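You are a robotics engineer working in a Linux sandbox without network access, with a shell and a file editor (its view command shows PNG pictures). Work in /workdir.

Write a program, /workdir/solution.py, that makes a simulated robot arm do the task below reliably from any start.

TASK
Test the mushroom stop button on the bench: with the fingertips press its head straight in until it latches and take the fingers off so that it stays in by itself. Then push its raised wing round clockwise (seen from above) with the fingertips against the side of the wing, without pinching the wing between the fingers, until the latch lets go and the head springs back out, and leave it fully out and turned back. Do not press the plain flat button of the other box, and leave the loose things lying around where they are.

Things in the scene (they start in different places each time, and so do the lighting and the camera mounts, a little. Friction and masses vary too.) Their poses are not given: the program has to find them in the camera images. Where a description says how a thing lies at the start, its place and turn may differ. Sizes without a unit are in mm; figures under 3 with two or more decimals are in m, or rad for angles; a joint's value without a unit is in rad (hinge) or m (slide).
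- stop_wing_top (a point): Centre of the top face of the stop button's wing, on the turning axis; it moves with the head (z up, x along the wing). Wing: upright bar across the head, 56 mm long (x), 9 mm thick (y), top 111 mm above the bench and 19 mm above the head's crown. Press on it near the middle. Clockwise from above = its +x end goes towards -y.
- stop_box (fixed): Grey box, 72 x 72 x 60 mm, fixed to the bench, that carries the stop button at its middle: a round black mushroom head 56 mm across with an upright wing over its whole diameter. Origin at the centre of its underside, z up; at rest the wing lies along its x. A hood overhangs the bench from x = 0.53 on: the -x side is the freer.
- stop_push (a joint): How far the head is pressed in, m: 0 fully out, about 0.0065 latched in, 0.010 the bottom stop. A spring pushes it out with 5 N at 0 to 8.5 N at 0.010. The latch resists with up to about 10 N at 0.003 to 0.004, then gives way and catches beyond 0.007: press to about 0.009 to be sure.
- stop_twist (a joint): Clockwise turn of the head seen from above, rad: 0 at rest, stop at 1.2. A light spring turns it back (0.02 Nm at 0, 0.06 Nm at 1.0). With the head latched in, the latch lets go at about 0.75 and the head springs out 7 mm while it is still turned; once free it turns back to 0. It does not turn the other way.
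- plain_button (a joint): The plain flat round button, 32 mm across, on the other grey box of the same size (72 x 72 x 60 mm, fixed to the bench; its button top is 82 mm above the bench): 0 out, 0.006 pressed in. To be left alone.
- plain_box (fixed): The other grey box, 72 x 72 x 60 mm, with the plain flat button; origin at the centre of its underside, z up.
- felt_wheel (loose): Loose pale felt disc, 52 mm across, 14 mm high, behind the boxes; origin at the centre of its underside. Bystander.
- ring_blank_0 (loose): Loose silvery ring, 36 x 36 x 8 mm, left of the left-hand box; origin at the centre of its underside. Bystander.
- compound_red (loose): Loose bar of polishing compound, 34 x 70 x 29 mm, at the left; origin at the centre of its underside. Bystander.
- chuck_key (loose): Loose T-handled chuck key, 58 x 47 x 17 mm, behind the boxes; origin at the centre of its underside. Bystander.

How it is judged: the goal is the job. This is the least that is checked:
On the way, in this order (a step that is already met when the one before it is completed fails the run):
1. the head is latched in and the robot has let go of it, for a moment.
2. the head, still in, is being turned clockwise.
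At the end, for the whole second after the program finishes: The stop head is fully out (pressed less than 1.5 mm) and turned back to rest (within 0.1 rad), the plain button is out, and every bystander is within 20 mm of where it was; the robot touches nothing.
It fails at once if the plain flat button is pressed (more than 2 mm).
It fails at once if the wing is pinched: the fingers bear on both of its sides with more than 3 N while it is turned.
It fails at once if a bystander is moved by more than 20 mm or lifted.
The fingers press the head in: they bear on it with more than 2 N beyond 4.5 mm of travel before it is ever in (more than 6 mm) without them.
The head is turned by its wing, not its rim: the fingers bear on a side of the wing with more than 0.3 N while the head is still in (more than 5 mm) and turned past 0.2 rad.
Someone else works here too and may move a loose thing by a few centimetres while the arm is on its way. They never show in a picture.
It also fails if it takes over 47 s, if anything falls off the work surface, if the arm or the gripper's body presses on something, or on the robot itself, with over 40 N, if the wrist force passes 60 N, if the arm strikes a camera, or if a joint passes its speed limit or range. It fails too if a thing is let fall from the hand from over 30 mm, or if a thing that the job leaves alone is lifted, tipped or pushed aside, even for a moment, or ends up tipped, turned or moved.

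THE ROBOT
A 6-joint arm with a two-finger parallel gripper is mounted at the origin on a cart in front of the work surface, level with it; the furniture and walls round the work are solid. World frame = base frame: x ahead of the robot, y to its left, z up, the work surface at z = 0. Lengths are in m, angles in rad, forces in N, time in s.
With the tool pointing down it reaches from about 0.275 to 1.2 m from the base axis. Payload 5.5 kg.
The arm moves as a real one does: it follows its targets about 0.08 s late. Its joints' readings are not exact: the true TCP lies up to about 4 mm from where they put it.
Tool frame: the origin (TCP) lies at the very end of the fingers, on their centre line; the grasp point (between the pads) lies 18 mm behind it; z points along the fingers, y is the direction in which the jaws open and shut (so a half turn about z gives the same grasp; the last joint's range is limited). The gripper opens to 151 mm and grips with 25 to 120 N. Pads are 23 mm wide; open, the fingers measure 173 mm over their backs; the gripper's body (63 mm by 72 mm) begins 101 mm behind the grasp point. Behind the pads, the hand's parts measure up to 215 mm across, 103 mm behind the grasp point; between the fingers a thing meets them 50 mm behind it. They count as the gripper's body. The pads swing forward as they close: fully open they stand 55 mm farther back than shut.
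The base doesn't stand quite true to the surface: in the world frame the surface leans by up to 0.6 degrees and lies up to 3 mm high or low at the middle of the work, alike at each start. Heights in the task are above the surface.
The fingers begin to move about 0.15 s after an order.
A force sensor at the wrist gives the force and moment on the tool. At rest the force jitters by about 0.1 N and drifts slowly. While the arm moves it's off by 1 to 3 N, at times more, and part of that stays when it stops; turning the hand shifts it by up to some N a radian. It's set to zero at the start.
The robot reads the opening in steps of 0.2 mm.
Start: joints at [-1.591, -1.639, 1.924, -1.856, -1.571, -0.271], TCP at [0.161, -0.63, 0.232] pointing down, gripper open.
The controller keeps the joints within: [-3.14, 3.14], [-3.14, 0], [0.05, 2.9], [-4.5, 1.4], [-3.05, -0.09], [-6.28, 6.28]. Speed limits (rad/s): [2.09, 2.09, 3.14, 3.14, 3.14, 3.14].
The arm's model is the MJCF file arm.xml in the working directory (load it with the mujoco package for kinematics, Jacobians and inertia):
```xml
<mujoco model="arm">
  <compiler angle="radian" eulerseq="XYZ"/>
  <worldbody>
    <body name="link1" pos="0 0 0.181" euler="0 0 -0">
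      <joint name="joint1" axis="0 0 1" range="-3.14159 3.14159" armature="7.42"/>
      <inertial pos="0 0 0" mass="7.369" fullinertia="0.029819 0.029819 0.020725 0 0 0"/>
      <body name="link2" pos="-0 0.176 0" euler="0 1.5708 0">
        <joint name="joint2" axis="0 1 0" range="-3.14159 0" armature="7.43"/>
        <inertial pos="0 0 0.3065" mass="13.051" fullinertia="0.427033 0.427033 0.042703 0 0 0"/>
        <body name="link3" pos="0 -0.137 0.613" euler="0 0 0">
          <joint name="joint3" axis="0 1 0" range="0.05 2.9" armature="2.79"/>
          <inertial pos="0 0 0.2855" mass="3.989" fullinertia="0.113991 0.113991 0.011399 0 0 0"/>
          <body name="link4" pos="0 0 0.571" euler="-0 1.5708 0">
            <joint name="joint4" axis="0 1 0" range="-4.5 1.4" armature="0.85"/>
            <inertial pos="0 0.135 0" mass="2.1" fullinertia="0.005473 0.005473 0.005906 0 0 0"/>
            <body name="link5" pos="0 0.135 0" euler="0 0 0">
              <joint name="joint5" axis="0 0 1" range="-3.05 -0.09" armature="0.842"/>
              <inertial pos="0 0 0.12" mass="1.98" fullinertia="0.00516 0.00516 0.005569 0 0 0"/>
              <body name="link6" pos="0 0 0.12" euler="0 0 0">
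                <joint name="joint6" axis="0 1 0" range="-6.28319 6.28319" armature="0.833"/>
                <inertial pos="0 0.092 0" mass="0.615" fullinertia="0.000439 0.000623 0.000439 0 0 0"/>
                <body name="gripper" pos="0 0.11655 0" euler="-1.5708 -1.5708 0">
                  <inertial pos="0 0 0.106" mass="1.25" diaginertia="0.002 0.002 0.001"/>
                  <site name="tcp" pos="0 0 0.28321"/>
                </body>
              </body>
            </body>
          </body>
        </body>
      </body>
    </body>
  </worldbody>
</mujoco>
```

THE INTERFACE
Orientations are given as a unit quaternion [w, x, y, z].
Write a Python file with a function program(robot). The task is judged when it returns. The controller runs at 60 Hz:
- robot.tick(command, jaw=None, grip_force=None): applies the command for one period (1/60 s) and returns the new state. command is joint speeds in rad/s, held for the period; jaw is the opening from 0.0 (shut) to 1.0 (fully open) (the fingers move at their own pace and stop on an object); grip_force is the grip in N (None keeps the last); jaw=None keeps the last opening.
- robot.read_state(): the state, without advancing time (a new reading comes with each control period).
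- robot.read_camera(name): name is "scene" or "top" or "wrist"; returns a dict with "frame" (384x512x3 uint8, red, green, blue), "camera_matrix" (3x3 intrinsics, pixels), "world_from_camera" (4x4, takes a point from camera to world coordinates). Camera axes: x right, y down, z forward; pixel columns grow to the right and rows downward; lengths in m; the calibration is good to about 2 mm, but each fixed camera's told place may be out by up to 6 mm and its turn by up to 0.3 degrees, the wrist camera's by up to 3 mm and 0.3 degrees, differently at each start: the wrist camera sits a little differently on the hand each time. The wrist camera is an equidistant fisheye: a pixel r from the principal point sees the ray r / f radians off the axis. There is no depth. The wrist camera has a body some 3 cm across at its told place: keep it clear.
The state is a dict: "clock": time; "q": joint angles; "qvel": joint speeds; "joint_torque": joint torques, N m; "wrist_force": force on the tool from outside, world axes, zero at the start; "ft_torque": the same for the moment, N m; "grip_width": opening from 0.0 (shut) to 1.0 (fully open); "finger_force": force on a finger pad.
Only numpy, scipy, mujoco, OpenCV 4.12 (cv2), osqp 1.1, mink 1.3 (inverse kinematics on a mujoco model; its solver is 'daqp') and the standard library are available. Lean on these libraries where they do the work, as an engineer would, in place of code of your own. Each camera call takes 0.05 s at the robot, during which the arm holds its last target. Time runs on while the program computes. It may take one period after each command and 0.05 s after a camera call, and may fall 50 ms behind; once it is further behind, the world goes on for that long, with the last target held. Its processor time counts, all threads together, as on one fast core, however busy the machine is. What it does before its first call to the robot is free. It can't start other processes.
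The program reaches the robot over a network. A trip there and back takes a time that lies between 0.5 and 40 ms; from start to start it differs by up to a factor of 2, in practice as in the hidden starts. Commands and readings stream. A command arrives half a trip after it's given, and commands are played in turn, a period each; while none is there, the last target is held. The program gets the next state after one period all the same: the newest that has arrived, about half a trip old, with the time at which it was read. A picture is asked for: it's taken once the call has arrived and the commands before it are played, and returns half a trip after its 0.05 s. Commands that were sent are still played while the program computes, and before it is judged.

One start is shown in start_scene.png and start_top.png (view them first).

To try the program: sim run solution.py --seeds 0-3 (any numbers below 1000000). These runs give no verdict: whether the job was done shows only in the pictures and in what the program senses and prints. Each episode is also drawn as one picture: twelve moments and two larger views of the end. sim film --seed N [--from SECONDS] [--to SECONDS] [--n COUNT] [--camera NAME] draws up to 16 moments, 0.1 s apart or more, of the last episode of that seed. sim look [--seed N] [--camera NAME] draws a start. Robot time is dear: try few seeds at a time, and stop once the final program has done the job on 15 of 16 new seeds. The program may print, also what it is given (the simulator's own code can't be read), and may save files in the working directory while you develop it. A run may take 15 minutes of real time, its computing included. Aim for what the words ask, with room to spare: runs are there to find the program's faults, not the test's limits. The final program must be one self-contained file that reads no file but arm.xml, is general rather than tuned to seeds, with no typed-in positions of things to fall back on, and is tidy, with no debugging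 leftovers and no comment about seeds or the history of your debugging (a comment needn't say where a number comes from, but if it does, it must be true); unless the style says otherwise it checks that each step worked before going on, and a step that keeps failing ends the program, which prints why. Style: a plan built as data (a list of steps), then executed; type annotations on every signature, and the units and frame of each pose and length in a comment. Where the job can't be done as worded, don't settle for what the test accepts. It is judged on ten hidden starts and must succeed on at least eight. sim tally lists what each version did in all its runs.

View /workdir/start_scene.png

View /workdir/start_top.png

```bash
cd /workdir; ls -la; cat arm.xml; sim --help; sim run --help; sim look --help; sim film --help; nproc; python -V
```

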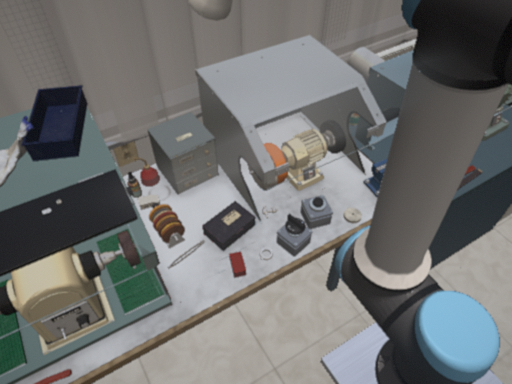

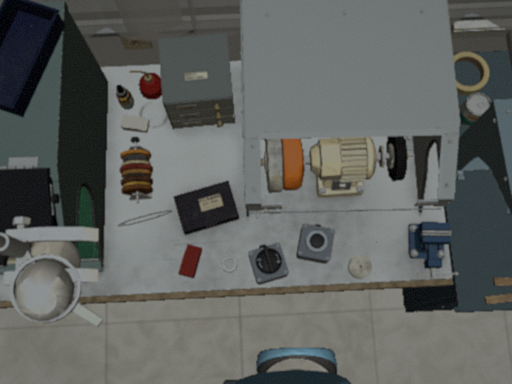

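```text
total 576
drwxr-xr-x  3 agent agent   4096 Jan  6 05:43 .
drwxr-xr-x 23 root  root    4096 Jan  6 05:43 ..
-rw-r--r--  1 agent agent   1917 Jan  1  1970 arm.xml
drwxr-xr-x  2 agent agent   4096 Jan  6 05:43 pics
-rw-r--r--  1 agent agent 279339 Jan  1  1970 start_scene.png
-rw-r--r--  1 agent agent 288876 Jan  1  1970 start_top.png
<mujoco model="arm">
  <compiler angle="radian" eulerseq="XYZ"/>
  <worldbody>
    <body name="link1" pos="0 0 0.181" euler="0 0 -0">
      <joint name="joint1" axis="0 0 1" range="-3.14159 3.14159" armature="7.42"/>
      <inertial pos="0 0 0" mass="7.369" fullinertia="0.029819 0.029819 0.020725 0 0 0"/>
      <body name="link2" pos="-0 0.176 0" euler="0 1.5708 0">
        <joint name="joint2" axis="0 1 0" range="-3.14159 0" armature="7.43"/>
        <inertial pos="0 0 0.3065" mass="13.051" fullinertia="0.427033 0.427033 0.042703 0 0 0"/>
        <body name="link3" pos="0 -0.137 0.613" euler="0 0 0">
          <joint name="joint3" axis="0 1 0" range="0.05 2.9" armature="2.79"/>
          <inertial pos="0 0 0.2855" mass="3.989" fullinertia="0.113991 0.113991 0.011399 0 0 0"/>
          <body name="link4" pos="0 0 0.571" euler="-0 1.5708 0">
            <joint name="joint4" axis="0 1 0" range="-4.5 1.4" armature="0.85"/>
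            <inertial pos="0 0.135 0" mass="2.1" fullinertia="0.005473 0.005473 0.005906 0 0 0"/>
            <body name="link5" pos="0 0.135 0" euler="0 0 0">
              <joint name="joint5" axis="0 0 1" range="-3.05 -0.09" armature="0.842"/>
              <inertial pos="0 0 0.12" mass="1.98" fullinertia="0.00516 0.00516 0.005569 0 0 0"/>
              <body name="link6" pos="0 0 0.12" euler="0 0 0">
                <joint name="joint6" axis="0 1 0" range="-6.28319 6.28319" armature="0.833"/>
                <inertial pos="0 0.092 0" mass="0.615" fullinertia="0.000439 0.000623 0.000439 0 0 0"/>
                <body name="gripper" pos="0 0.11655 0" euler="-1.5708 -1.5708 0">
                  <inertial pos="0 0 0.106" mass="1.25" diaginertia="0.002 0.002 0.001"/>
                  <site name="tcp" pos="0 0 0.28321"/>
                </body>
              </body>
            </body>
          </body>
        </body>
      </body>
    </body>
  </worldbody>
</mujoco>usage: sim [-h] {run,look,film,tally} ...

positional arguments:
  {run,look,film,tally}

options:
  -h, --help            show this help message and exit
usage: sim run [-h] [--seeds SEEDS] [--film] program

positional arguments:
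  program

options:
  -h, --help     show this help message and exit
  --seeds SEEDS
  --film
usage: sim look [-h] [--seed SEED] [--camera CAMERA]

options:
  -h, --help       show this help message and exit
  --seed SEED
  --camera CAMERA
usage: sim film [-h] [--seed SEED] [--from START] [--to STOP] [--n N]
                [--camera CAMERA]

options:
  -h, --help       show this help message and exit
  --seed SEED
  --from START
  --to STOP
  --n N
  --camera CAMERA
4
Python 3.13.15
```

```bash
cd /workdir; for s in 1 2 3; do sim look --seed $s; done; sim look --seed 1 --camera wrist; ls -la . pics; sim tally
```

```text
picture: /workdir/pics/look_1.png
picture: /workdir/pics/look_2.png
picture: /workdir/pics/look_3.png
picture: /workdir/pics/look_4.png
.:
total 576
drwxr-xr-x  3 agent agent   4096 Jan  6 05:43 .
drwxr-xr-x 23 root  root    4096 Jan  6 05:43 ..
-rw-r--r--  1 agent agent   1917 Jan  1  1970 arm.xml
drwxr-xr-x  2 agent agent   4096 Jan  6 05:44 pics
-rw-r--r--  1 agent agent 279339 Jan  1  1970 start_scene.png
-rw-r--r--  1 agent agent 288876 Jan  1  1970 start_top.png

pics:
total 1168
drwxr-xr-x 2 agent agent   4096 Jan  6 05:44 .
drwxr-xr-x 3 agent agent   4096 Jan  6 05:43 ..
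-rw-r--r-- 1 agent agent 284239 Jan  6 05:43 look_1.png
-rw-r--r-- 1 agent agent 284605 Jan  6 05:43 look_2.png
-rw-r--r-- 1 agent agent 284478 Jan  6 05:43 look_3.png
-rw-r--r-- 1 agent agent 324014 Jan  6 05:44 look_4.png
no runs yet
```

View /workdir/pics/look_1.png

View /workdir/pics/look_2.png

View /workdir/pics/look_3.png

View /workdir/pics/look_4.png

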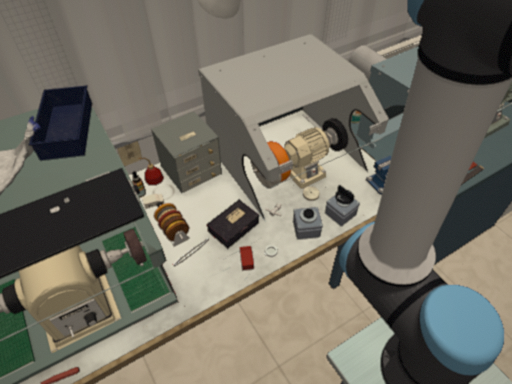

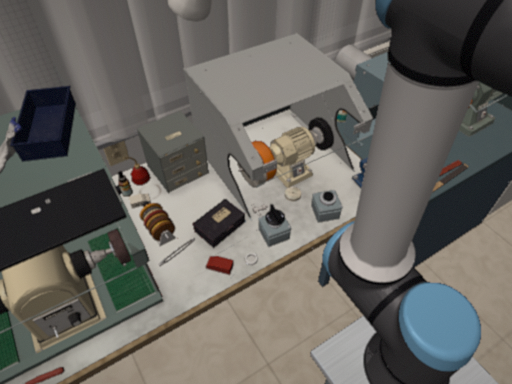

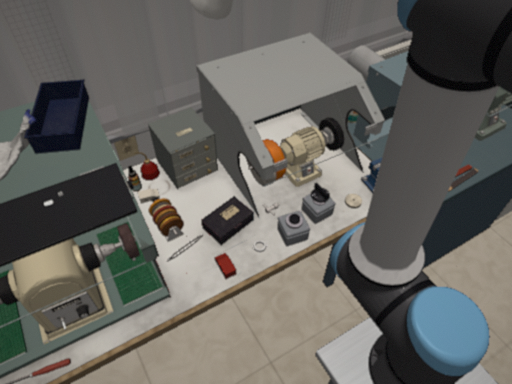

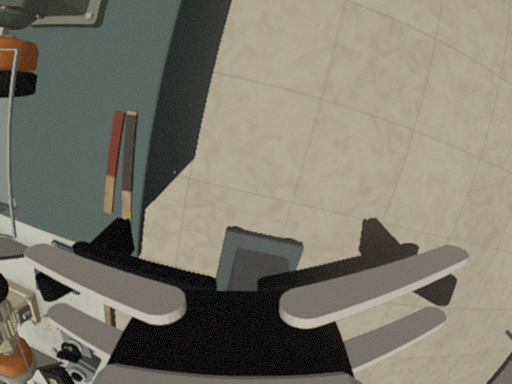

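```bash
cd /workdir; mkdir -p dev; cat > dev/grab.py <<'E'
import numpy as np, pickle, time
def program(robot):
    s=robot.read_state(); print(s)
    d={n:robot.read_camera(n) for n in ("scene","top","wrist")}
    for n in d: print(n,d[n]["camera_matrix"],d[n]["world_from_camera"].round(4), d[n].keys())
    d['state']=s
    pickle.dump(d,open(f"/workdir/dev/start_{time.time_ns()}.pkl","wb"))
E
sim run dev/grab.py --seeds 0-1; ls dev pics
```

```text
seed 0: ran (1.49 s)
  peaks (forces smoothed over 0.04 s; joint_speed as a share of its limit): {'wrist_N': 0.03, 'joint_speed': 0.0}
  printed:
    {'clock': 0.0, 'q': array([-1.59101152, -1.63870625,  1.92422221, -1.85629581, -1.57079994,
           -0.27103039]), 'qvel': array([ 5.80976191e-04, -5.71990157e-04, -2.15908402e-03, -8.17291143e-05,
           -2.34577548e-03,  6.08798777e-04]), 'joint_torque': array([-2.98317949e-01, -4.00638816e+01, -4.71897255e+01, -4.55965128e+00,
           -2.80729264e-02,  1.00991205e-02]), 'wrist_force': array([0., 0., 0.]), 'ft_torque': array([-5.73247692e-05, -8.06577816e-04,  4.87907309e-04]), 'finger_force': 0.0, 'grip_width': 0.9994562334217507}
    scene [[413.24854759   0.         258.73305751]
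     [  0.         413.24854759 196.21231872]
     [  0.           0.           1.        ]] [[-0.5698 -0.619   0.5406 -0.0866]
     [-0.8214  0.4481 -0.3528  0.4593]
     [-0.0238 -0.6451 -0.7637  0.9769]
     [ 0.      0.      0.      1.    ]] dict_keys(['frame', 'camera_matrix', 'world_from_camera'])
    top [[611.58822753   0.         255.78124002]
     [  0.         611.58822753 197.09908839]
     [  0.           0.           1.        ]] [[-4.3000e-03 -9.7620e-01  2.1660e-01  2.9220e-01]
     [-1.0000e+00  4.3000e-03 -8.0000e-04  7.9400e-02]
     [-1.0000e-04 -2.1660e-01 -9.7630e-01  1.3736e+00]
     [ 0.0000e+00  0.0000e+00  0.0000e+00  1.0000e+00]] dict_keys(['frame', 'camera_matrix', 'world_from_camera'])
    wrist [[297.31863964   0.         258.16864311]
     [  0.         297.31863964 191.60267072]
     [  0.           0.           1.        ]] [[-9.688e-01 -2.360e-01 -7.590e-02  1.750e-01]
     [-2.480e-01  9.219e-01  2.976e-01 -7.121e-01]
     [-2.000e-04  3.072e-01 -9.517e-01  4.551e-01]
     [ 0.000e+00  0.000e+00  0.000e+00  1.000e+00]] dict_keys(['frame', 'camera_matrix', 'world_from_camera'])
seed 1: ran (1.49 s)
  peaks (forces smoothed over 0.04 s; joint_speed as a share of its limit): {'wrist_N': 0.03, 'joint_speed': 0.0}
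  printed:
    {'clock': 0.0, 'q': array([-1.59099743, -1.63869334,  1.92420257, -1.85630983, -1.57079596,
           -0.27099313]), 'qvel': array([-0.00040376,  0.00012218, -0.00194906,  0.00045166,  0.00039443,
            0.0018513 ]), 'joint_torque': array([-2.92877160e-01, -4.00967821e+01, -4.71773078e+01, -4.55592527e+00,
           -3.47873923e-04,  2.34275668e-02]), 'wrist_force': array([0., 0., 0.]), 'ft_torque': array([0.0093487 , 0.0062321 , 0.00352269]), 'finger_force': 0.0, 'grip_width': 0.9994562334217507}
    scene [[413.24854759   0.         258.73305751]
     [  0.         413.24854759 196.21231872]
     [  0.           0.           1.        ]] [[-0.5276 -0.6414  0.557  -0.0705]
     [-0.8494  0.4056 -0.3375  0.4777]
     [-0.0094 -0.6512 -0.7589  0.9797]
     [ 0.      0.      0.      1.    ]] dict_keys(['frame', 'camera_matrix', 'world_from_camera'])
    top [[611.58822753   0.         255.78124002]
     [  0.         611.58822753 197.09908839]
     [  0.           0.           1.        ]] [[-0.019  -0.9811  0.1927  0.292 ]
     [-0.9998  0.0183 -0.0055  0.0687]
     [ 0.0019 -0.1927 -0.9813  1.3691]
     [ 0.      0.      0.      1.    ]] dict_keys(['frame', 'camera_matrix', 'world_from_camera'])
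    wrist [[297.31863964   0.         258.16864311]
     [  0.         297.31863964 191.60267072]
     [  0.           0.           1.        ]] [[-9.688e-01 -2.360e-01 -7.590e-02  1.750e-01]
     [-2.480e-01  9.219e-01  2.976e-01 -7.121e-01]
     [-2.000e-04  3.072e-01 -9.517e-01  4.551e-01]
     [ 0.000e+00  0.000e+00  0.000e+00  1.000e+00]] dict_keys(['frame', 'camera_matrix', 'world_from_camera'])
2 run
dev:
grab.py
start_1799214258508190357.pkl
start_1799214259107487541.pkl

pics:
look_1.png
look_2.png
look_3.png
look_4.png
```

```bash
cd /workdir; cat > dev/v.py <<'E'
import pickle,glob,cv2,numpy as np,mujoco
np.set_printoptions(precision=4,suppress=True)
def ortho(c,z,x0=.25,x1=.75,y0=-.35,y1=.35,r=.001):
    xs=np.arange(x1,x0,-r);ys=np.arange(y1,y0,-r)
    X,Y=np.meshgrid(xs,ys,indexing='ij');P=np.stack([X,Y,X*0+z],-1)
    T=c['world_from_camera'];p=(P-T[:3,3])@T[:3,:3];u=p@c['camera_matrix'].T;u=(u[...,:2]/u[...,2:]).astype('f4')
    return cv2.remap(c['frame'],u[...,0],u[...,1],cv2.INTER_CUBIC)
rows=[]
m=mujoco.MjModel.from_xml_path('arm.xml');D=mujoco.MjData(m)
for f in sorted(glob.glob('dev/start*pkl')):
    d=pickle.load(open(f,'rb'))
    rows.append(np.hstack([ortho(d['top'],.06),ortho(d['scene'],.06)]))
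    D.qpos[:]=d['state']['q'];mujoco.mj_forward(m,D);T=np.eye(4);T[:3,:3]=D.site_xmat[0].reshape(3,3);T[:3,3]=D.site_xpos[0]
    print(T,np.linalg.inv(T)@d['wrist']['world_from_camera'])
cv2.imwrite('dev/o.png',np.vstack(rows)[...,::-1])
E
python dev/v.py
```

View /workdir/dev/o.png

```text
[[ 0.2482 -0.9687 -0.      0.1613]
 [-0.9687 -0.2482  0.     -0.6297]
 [-0.      0.     -1.      0.232 ]
 [ 0.      0.      0.      1.    ]] [[-0.0002 -0.9517 -0.3072  0.0833]
 [ 1.     -0.0001 -0.0003  0.0072]
 [ 0.0003 -0.3072  0.9517 -0.2231]
 [ 0.      0.      0.      1.    ]]
[[ 0.2482 -0.9687 -0.      0.1613]
 [-0.9687 -0.2482  0.     -0.6297]
 [-0.      0.     -1.      0.232 ]
 [ 0.      0.      0.      1.    ]] [[-0.0003 -0.9517 -0.3072  0.0833]
 [ 1.     -0.0002 -0.0003  0.0072]
 [ 0.0003 -0.3072  0.9517 -0.2231]
 [ 0.      0.      0.      1.    ]]
```

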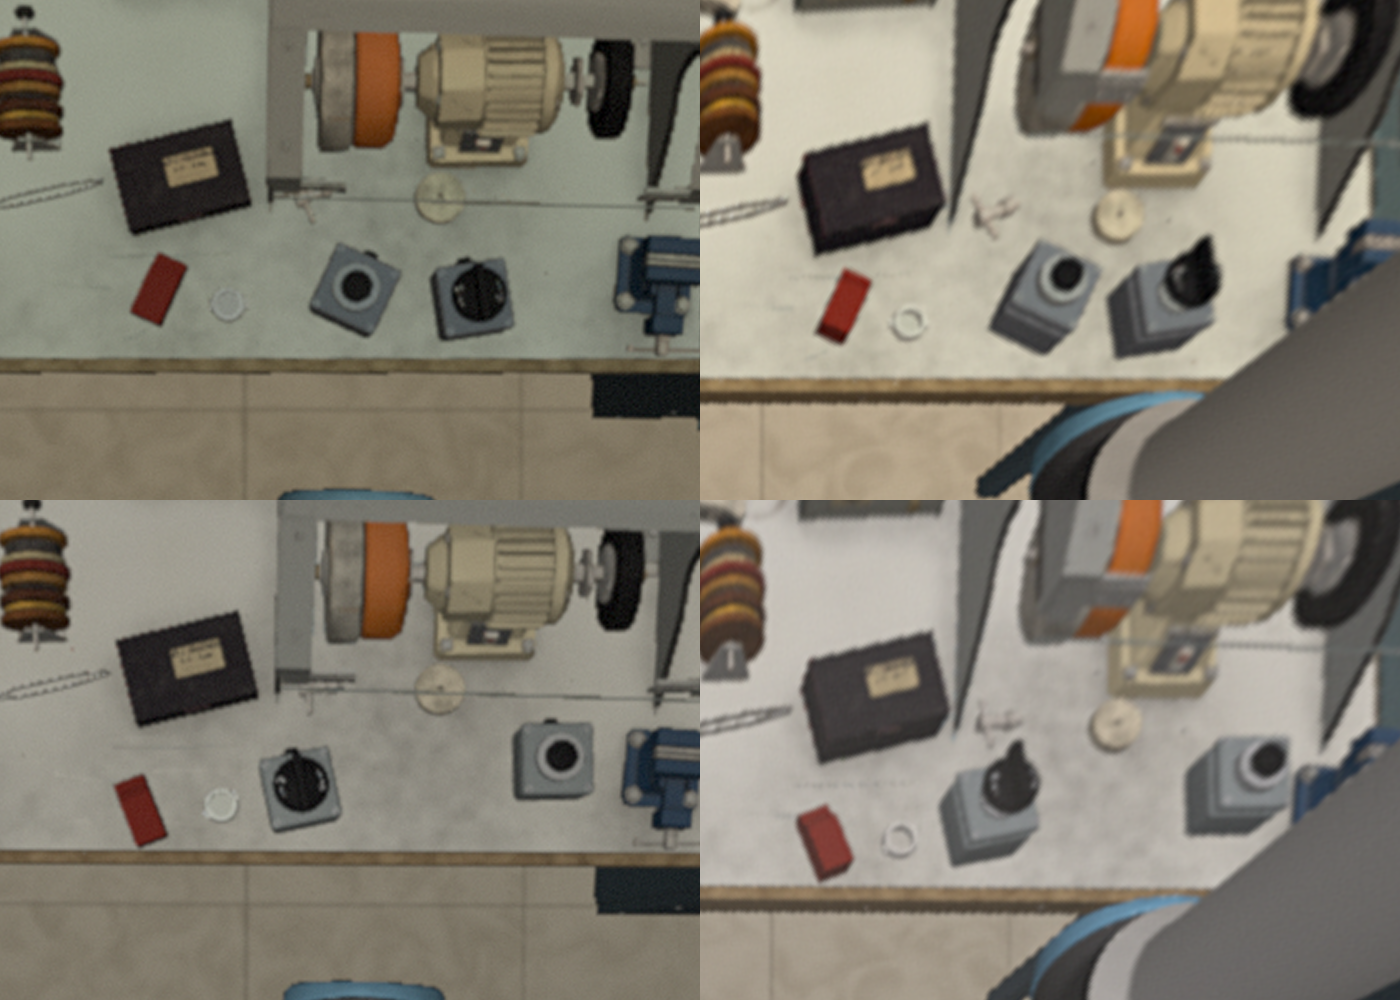

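```bash
cd /workdir; cat > dev/v2.py <<'E'
import pickle,glob,cv2,numpy as np
d=pickle.load(open(sorted(glob.glob('dev/start*pkl'))[0],'rb'))
a=cv2.resize(d['top']['frame'][0:300,212:512],None,fx=3,fy=3,interpolation=cv2.INTER_CUBIC)
b=cv2.resize(d['scene']['frame'][0:300,150:450],None,fx=3,fy=3,interpolation=cv2.INTER_CUBIC)
cv2.imwrite('dev/o.png',np.hstack([a,b])[...,::-1])
E
python dev/v2.py
```

View /workdir/dev/o.png

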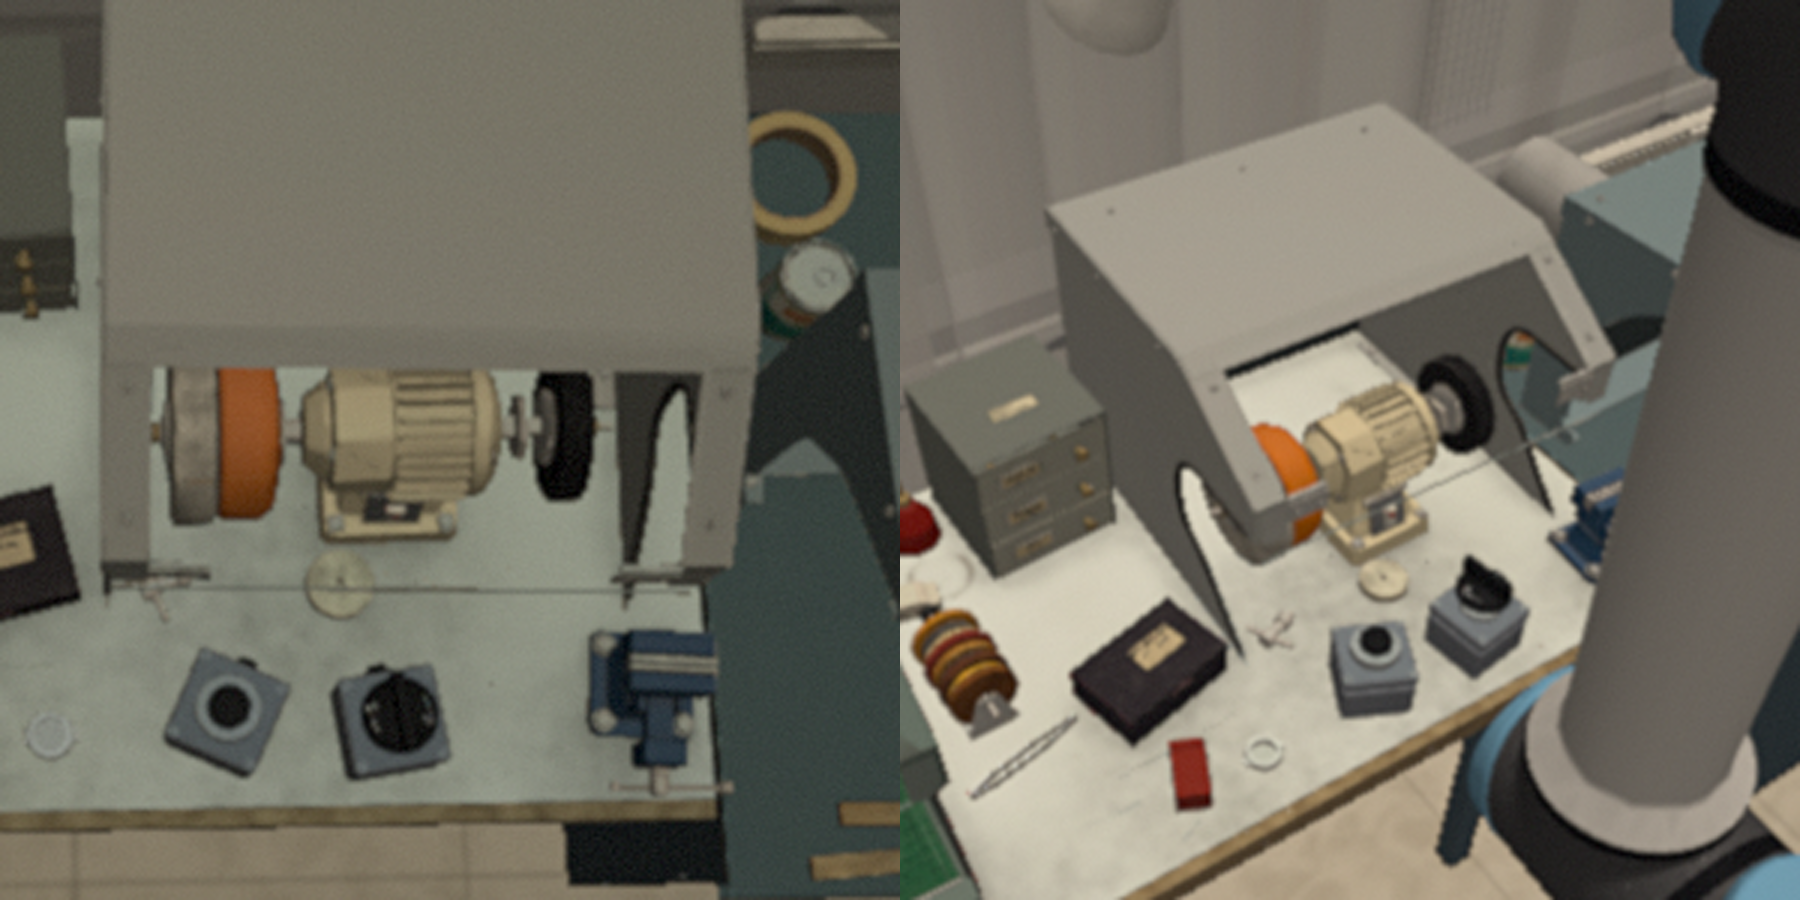

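```bash
cd /workdir; cat > dev/v3.py <<'E'
import pickle,glob,cv2,numpy as np,mujoco
np.set_printoptions(precision=3,suppress=True)
d=pickle.load(open(sorted(glob.glob('dev/start*pkl'))[0],'rb'))
def P(c): return c['camera_matrix']@np.linalg.inv(c['world_from_camera'])[:3]
def tri(a,b):
    a=np.array([a[0]/3+212,a[1]/3]);b=np.array([(b[0]-900)/3+150,b[1]/3])
    X=cv2.triangulatePoints(P(d['top']),P(d['scene']),a,b)[:,0];return X[:3]/X[3]
for n,a,b in [('roofL',(104,325),(1172,348)),('roofR',(755,330),(1540,217)),('lowL',(105,562),(1252,512)),('lowR',(733,568),(1614,357)),('visor',(690,593),(1590,420)),('foot',(107,603),(1243,660)),('tape',(790,170),(1600,170))]: print(n,tri(a,b))
E
python dev/v3.py; python -c "
import mink,inspect;print(inspect.signature(mink.solve_ik));print(inspect.signature(mink.FrameTask))"
```

```text
roofL [0.663 0.078 0.318]
roofR [ 0.653 -0.316  0.313]
lowL [0.536 0.08  0.232]
lowR [ 0.525 -0.318  0.232]
visor [ 0.525 -0.313  0.155]
foot [0.551 0.08  0.012]
tape [ 0.714 -0.351  0.348]
(configuration: mink.configuration.Configuration, tasks: Sequence[mink.tasks.task.BaseTask], dt: float, solver: str, damping: float = 1e-12, safety_break: bool = False, limits: Optional[Sequence[mink.limits.limit.Limit]] = None, constraints: Optional[Sequence[mink.tasks.task.Task]] = None, **kwargs) -> numpy.ndarray
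(frame_name: 'str | int', frame_type: 'str', position_cost: 'npt.ArrayLike', orientation_cost: 'npt.ArrayLike', gain: 'float' = 1.0, lm_damping: 'float' = 0.0)
```

```bash
cd /workdir; for s in $(seq 10 33); do sim look --seed $s --camera top; done | tail -1; cat > dev/v4.py <<'E'
import cv2,numpy as np
ims=[cv2.resize(cv2.imread(f'pics/look_{i}.png')[170:310,210:470],None,fx=1.7,fy=1.7,interpolation=cv2.INTER_CUBIC) for i in range(5,29)]
cv2.imwrite('dev/o.png',np.vstack([np.hstack(ims[i:i+4]) for i in range(0,24,4)]))
E
python dev/v4.py
```

View /workdir/dev/o.png

```text
picture: /workdir/pics/look_28.png
```

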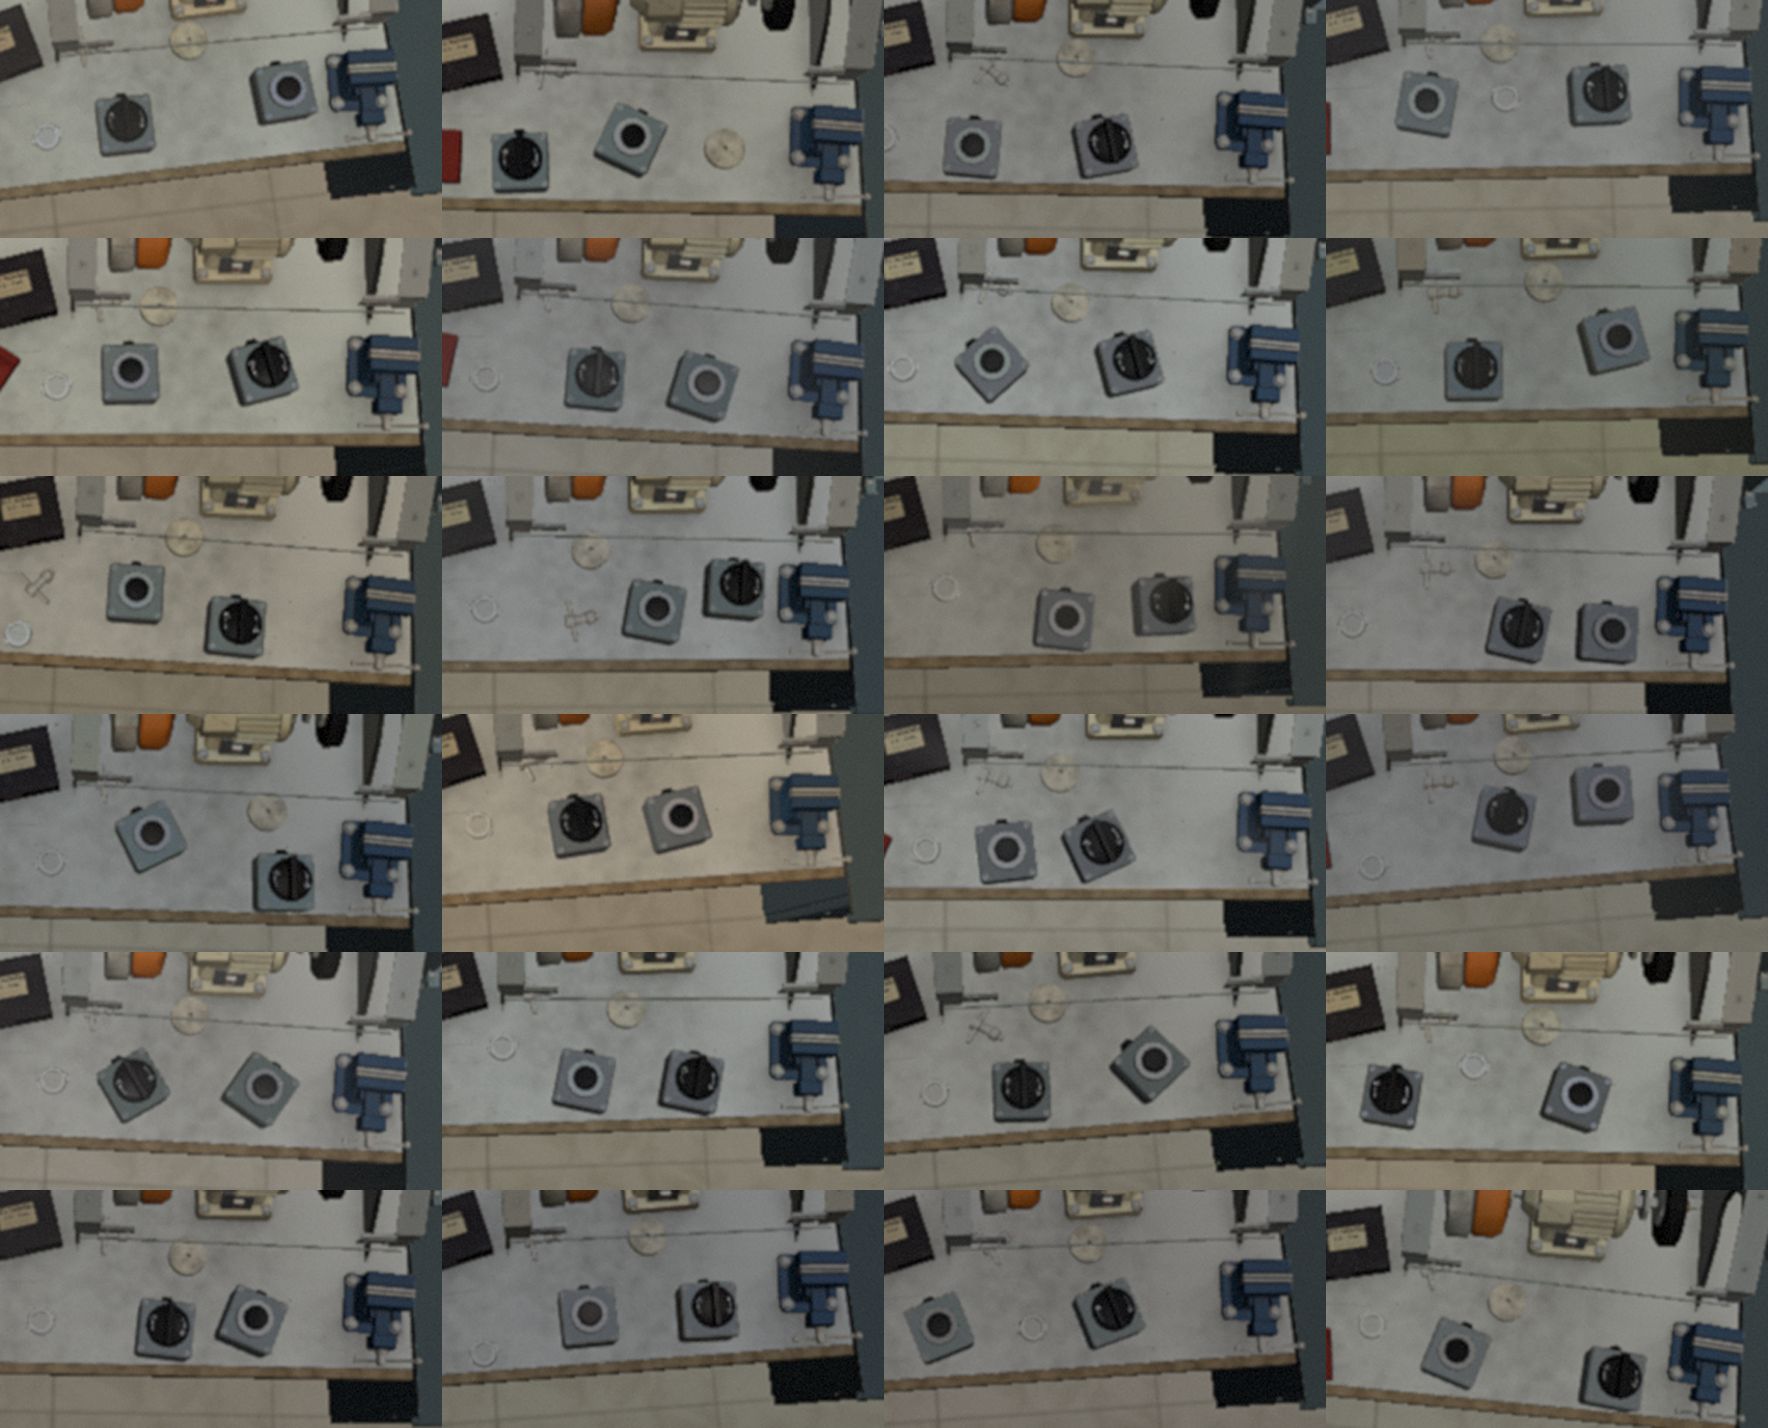

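```bash
cd /workdir; cat > dev/base.py <<'E'
from __future__ import annotations
import cv2, mink, mujoco, numpy as np, pickle, time
from scipy.spatial.transform import Rotation
cv2.setNumThreads(1)
DT=1/60
def down(yaw):
    return Rotation.from_euler("z",yaw).as_matrix()@np.diag([-1.,1.,-1.])
class Arm:
    def __init__(s,robot):
        s.robot=robot
        s.model=mujoco.MjModel.from_xml_path("arm.xml")
        s.cfg=mink.Configuration(s.model); s.meas=mink.Configuration(s.model)
        s.task=mink.FrameTask("tcp","site",1.0,0.5)
        s.state=robot.read_state(); s.q=np.array(s.state["q"]); s.log=[]
        s.jaw=None
        s.p,R=s.fk(s.q); s.yaw=float(np.arctan2(-R[1,0],-R[0,0]))
    def fk(s,q):
        s.meas.update(q);T=s.meas.get_transform_frame_to_world("tcp","site");return T.translation().copy(),T.rotation().as_matrix()
    def step(s,p,yaw):
        s.cfg.update(s.q)
        s.task.set_target(mink.SE3.from_rotation_and_translation(mink.SO3.from_matrix(down(yaw)),p))
        v=mink.solve_ik(s.cfg,[s.task],DT,"daqp",damping=1e-8)
        s.q=s.q+v*DT; s.p=np.array(p); s.yaw=yaw
        s.state=s.robot.tick(v,jaw=s.jaw)
        s.log.append(np.r_[s.state['clock'],s.p,s.fk(s.state['q'])[0],s.state['wrist_force'],s.state['ft_torque'],s.state['grip_width']])
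    def move(s,p,yaw,T):
        p0,y0=s.p.copy(),s.yaw;n=int(T/DT)
        for i in range(1,n+1):
            u=i/n;u=u**3*(10-15*u+6*u*u);s.step(p0+(np.array(p)-p0)*u,y0+(yaw-y0)*u)
    def wait(s,T):
        for _ in range(int(T/DT)): s.step(s.p,s.yaw)
    def swing(s,p,yaw,T):
        pol=lambda p:np.array([np.hypot(*p[:2]),np.arctan2(p[1],p[0]),p[2]])
        a,b,y0=pol(s.p),pol(np.array(p)),s.yaw;n=int(T/DT)
        for i in range(1,n+1):
            u=i/n;u=u**3*(10-15*u+6*u*u);c=a+(b-a)*u;s.step(np.array([c[0]*np.cos(c[1]),c[0]*np.sin(c[1]),c[2]]),y0+(yaw-y0)*u)
def coarse(c):
    r=.002;xs=np.arange(.3,.6,r);ys=np.arange(-.4,.4,r)
    X,Y=np.meshgrid(xs,ys,indexing='ij');P=np.stack([X,Y,X*0+.085],-1)
    T=c['world_from_camera'];p=(P-T[:3,3])@T[:3,:3];u=p@c['camera_matrix'].T;u=(u[...,:2]/u[...,2:]).astype('f4')
    g=np.log(cv2.remap(cv2.cvtColor(c['frame'],cv2.COLOR_RGB2GRAY),u[...,0],u[...,1],cv2.INTER_LINEAR).astype('f4')+10)
    k=np.arange(-20,21)*r;kx,ky=np.meshgrid(k,k,indexing='ij');rr=np.hypot(kx,ky);an=np.arctan2(ky,kx)
    f=lambda m:cv2.filter2D(g,-1,(m/m.sum()).astype('f4'))
    sc=[]
    for a in np.arange(8)*np.pi/4:
        sec=np.cos(an-a)>np.cos(np.pi/8)
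        sc.append(f(sec&(rr>.030)&(rr<.038))-f(sec&(rr>.016)&(rr<.026)))
    sc=np.sort(sc,0)[:4].mean(0)
    i=np.unravel_index(sc.argmax(),sc.shape)
    return np.array([X[i],Y[i]]),sc
E
cat dev/base.py > dev/look.py; cat >> dev/look.py <<'E'
def program(robot):
    a=Arm(robot); out={'top':robot.read_camera('top'),'scene':robot.read_camera('scene'),'w':[]}
    c,_=coarse(out['top']);print(c,a.p,a.yaw);out['c']=c
    def snap():
        a.wait(.3);w=robot.read_camera('wrist');w['tcp']=a.fk(a.state['q']);out['w'].append(w)
    a.move([.1,-.48,.32],a.yaw,1.5)
    a.swing([c[0]-.03,c[1],.30],0,3)
    a.move([c[0]-.02,c[1],.18],0,1.2);snap()
    a.move([c[0]-.02,c[1],.13],0,.8);snap()
    a.move([c[0]-.02,c[1],.16],0,.6);a.jaw=0.;a.wait(1.5);snap()
    a.move([c[0]-.02,c[1]+.05,.14],0,.8);snap()
    a.move([c[0]-.02,c[1]-.05,.14],0,1);snap()
    a.move([c[0]-.0,c[1],.13],0,.8);snap()
    out['top2']=robot.read_camera('top');out['scene2']=robot.read_camera('scene');out['log']=np.array(a.log)
    pickle.dump(out,open(f"/workdir/dev/look_{time.time_ns()}.pkl","wb"))
E
cat > dev/t.py <<'E'
import sys;sys.path.insert(0,'dev')
from base import *
import glob
for f in sorted(glob.glob('dev/start*pkl')):
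    d=pickle.load(open(f,'rb'));c,sc=coarse(d['top']);print(c,sc.max())
class F:
    def __init__(s): s.q=d['state']['q'].copy();s.v=[];s.qs=[]
    def read_state(s): return dict(d['state'],q=s.q.copy())
    def tick(s,v,jaw=None): s.q+=v*DT;s.v.append(v);s.qs.append(s.q.copy());return s.read_state()
for y in(-.22,.12):
    r=F();a=Arm(r);t=time.time();a.move([.1,-.48,.32],a.yaw,1.5);a.swing([.4,y,.3],0,3);a.move([.39,y,.09],0,1.2);print(time.time()-t,np.abs(r.v).max(0).round(2),r.q.round(2),np.min(r.qs,0).round(2),np.max(r.qs,0).round(2)); a.fk(r.q);print(a.meas.data.xpos.round(2))
E
python dev/t.py
```

```text
[ 0.452 -0.126] 0.98923206
[0.462 0.05 ] 0.88280416
0.059671878814697266 [0.52 0.4  0.52 0.67 0.   1.66] [-0.91 -1.92  2.41 -2.06 -1.57  2.23] [-1.73 -2.02  1.92 -2.06 -1.57 -0.41] [-0.89 -1.64  2.41 -1.62 -1.57  2.25]
[[ 0.    0.    0.  ]
 [ 0.    0.    0.18]
 [ 0.14  0.11  0.18]
 [-0.1   0.19  0.76]
 [ 0.21 -0.21  0.49]
 [ 0.32 -0.13  0.49]
 [ 0.39 -0.22  0.49]
 [ 0.39 -0.22  0.37]]
0.057721614837646484 [0.99 0.4  0.54 0.66 0.   2.13] [-0.14 -2.02  2.46 -2.01 -1.57  3.  ] [-1.73 -2.1   1.92 -2.01 -1.57 -0.41] [-0.14 -1.64  2.46 -1.59 -1.57  3.  ]
[[ 0.    0.    0.  ]
 [ 0.    0.    0.18]
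 [ 0.02  0.17  0.18]
 [-0.26  0.08  0.73]
 [ 0.25  0.    0.49]
 [ 0.27  0.14  0.49]
 [ 0.39  0.12  0.49]
 [ 0.39  0.12  0.37]]
```

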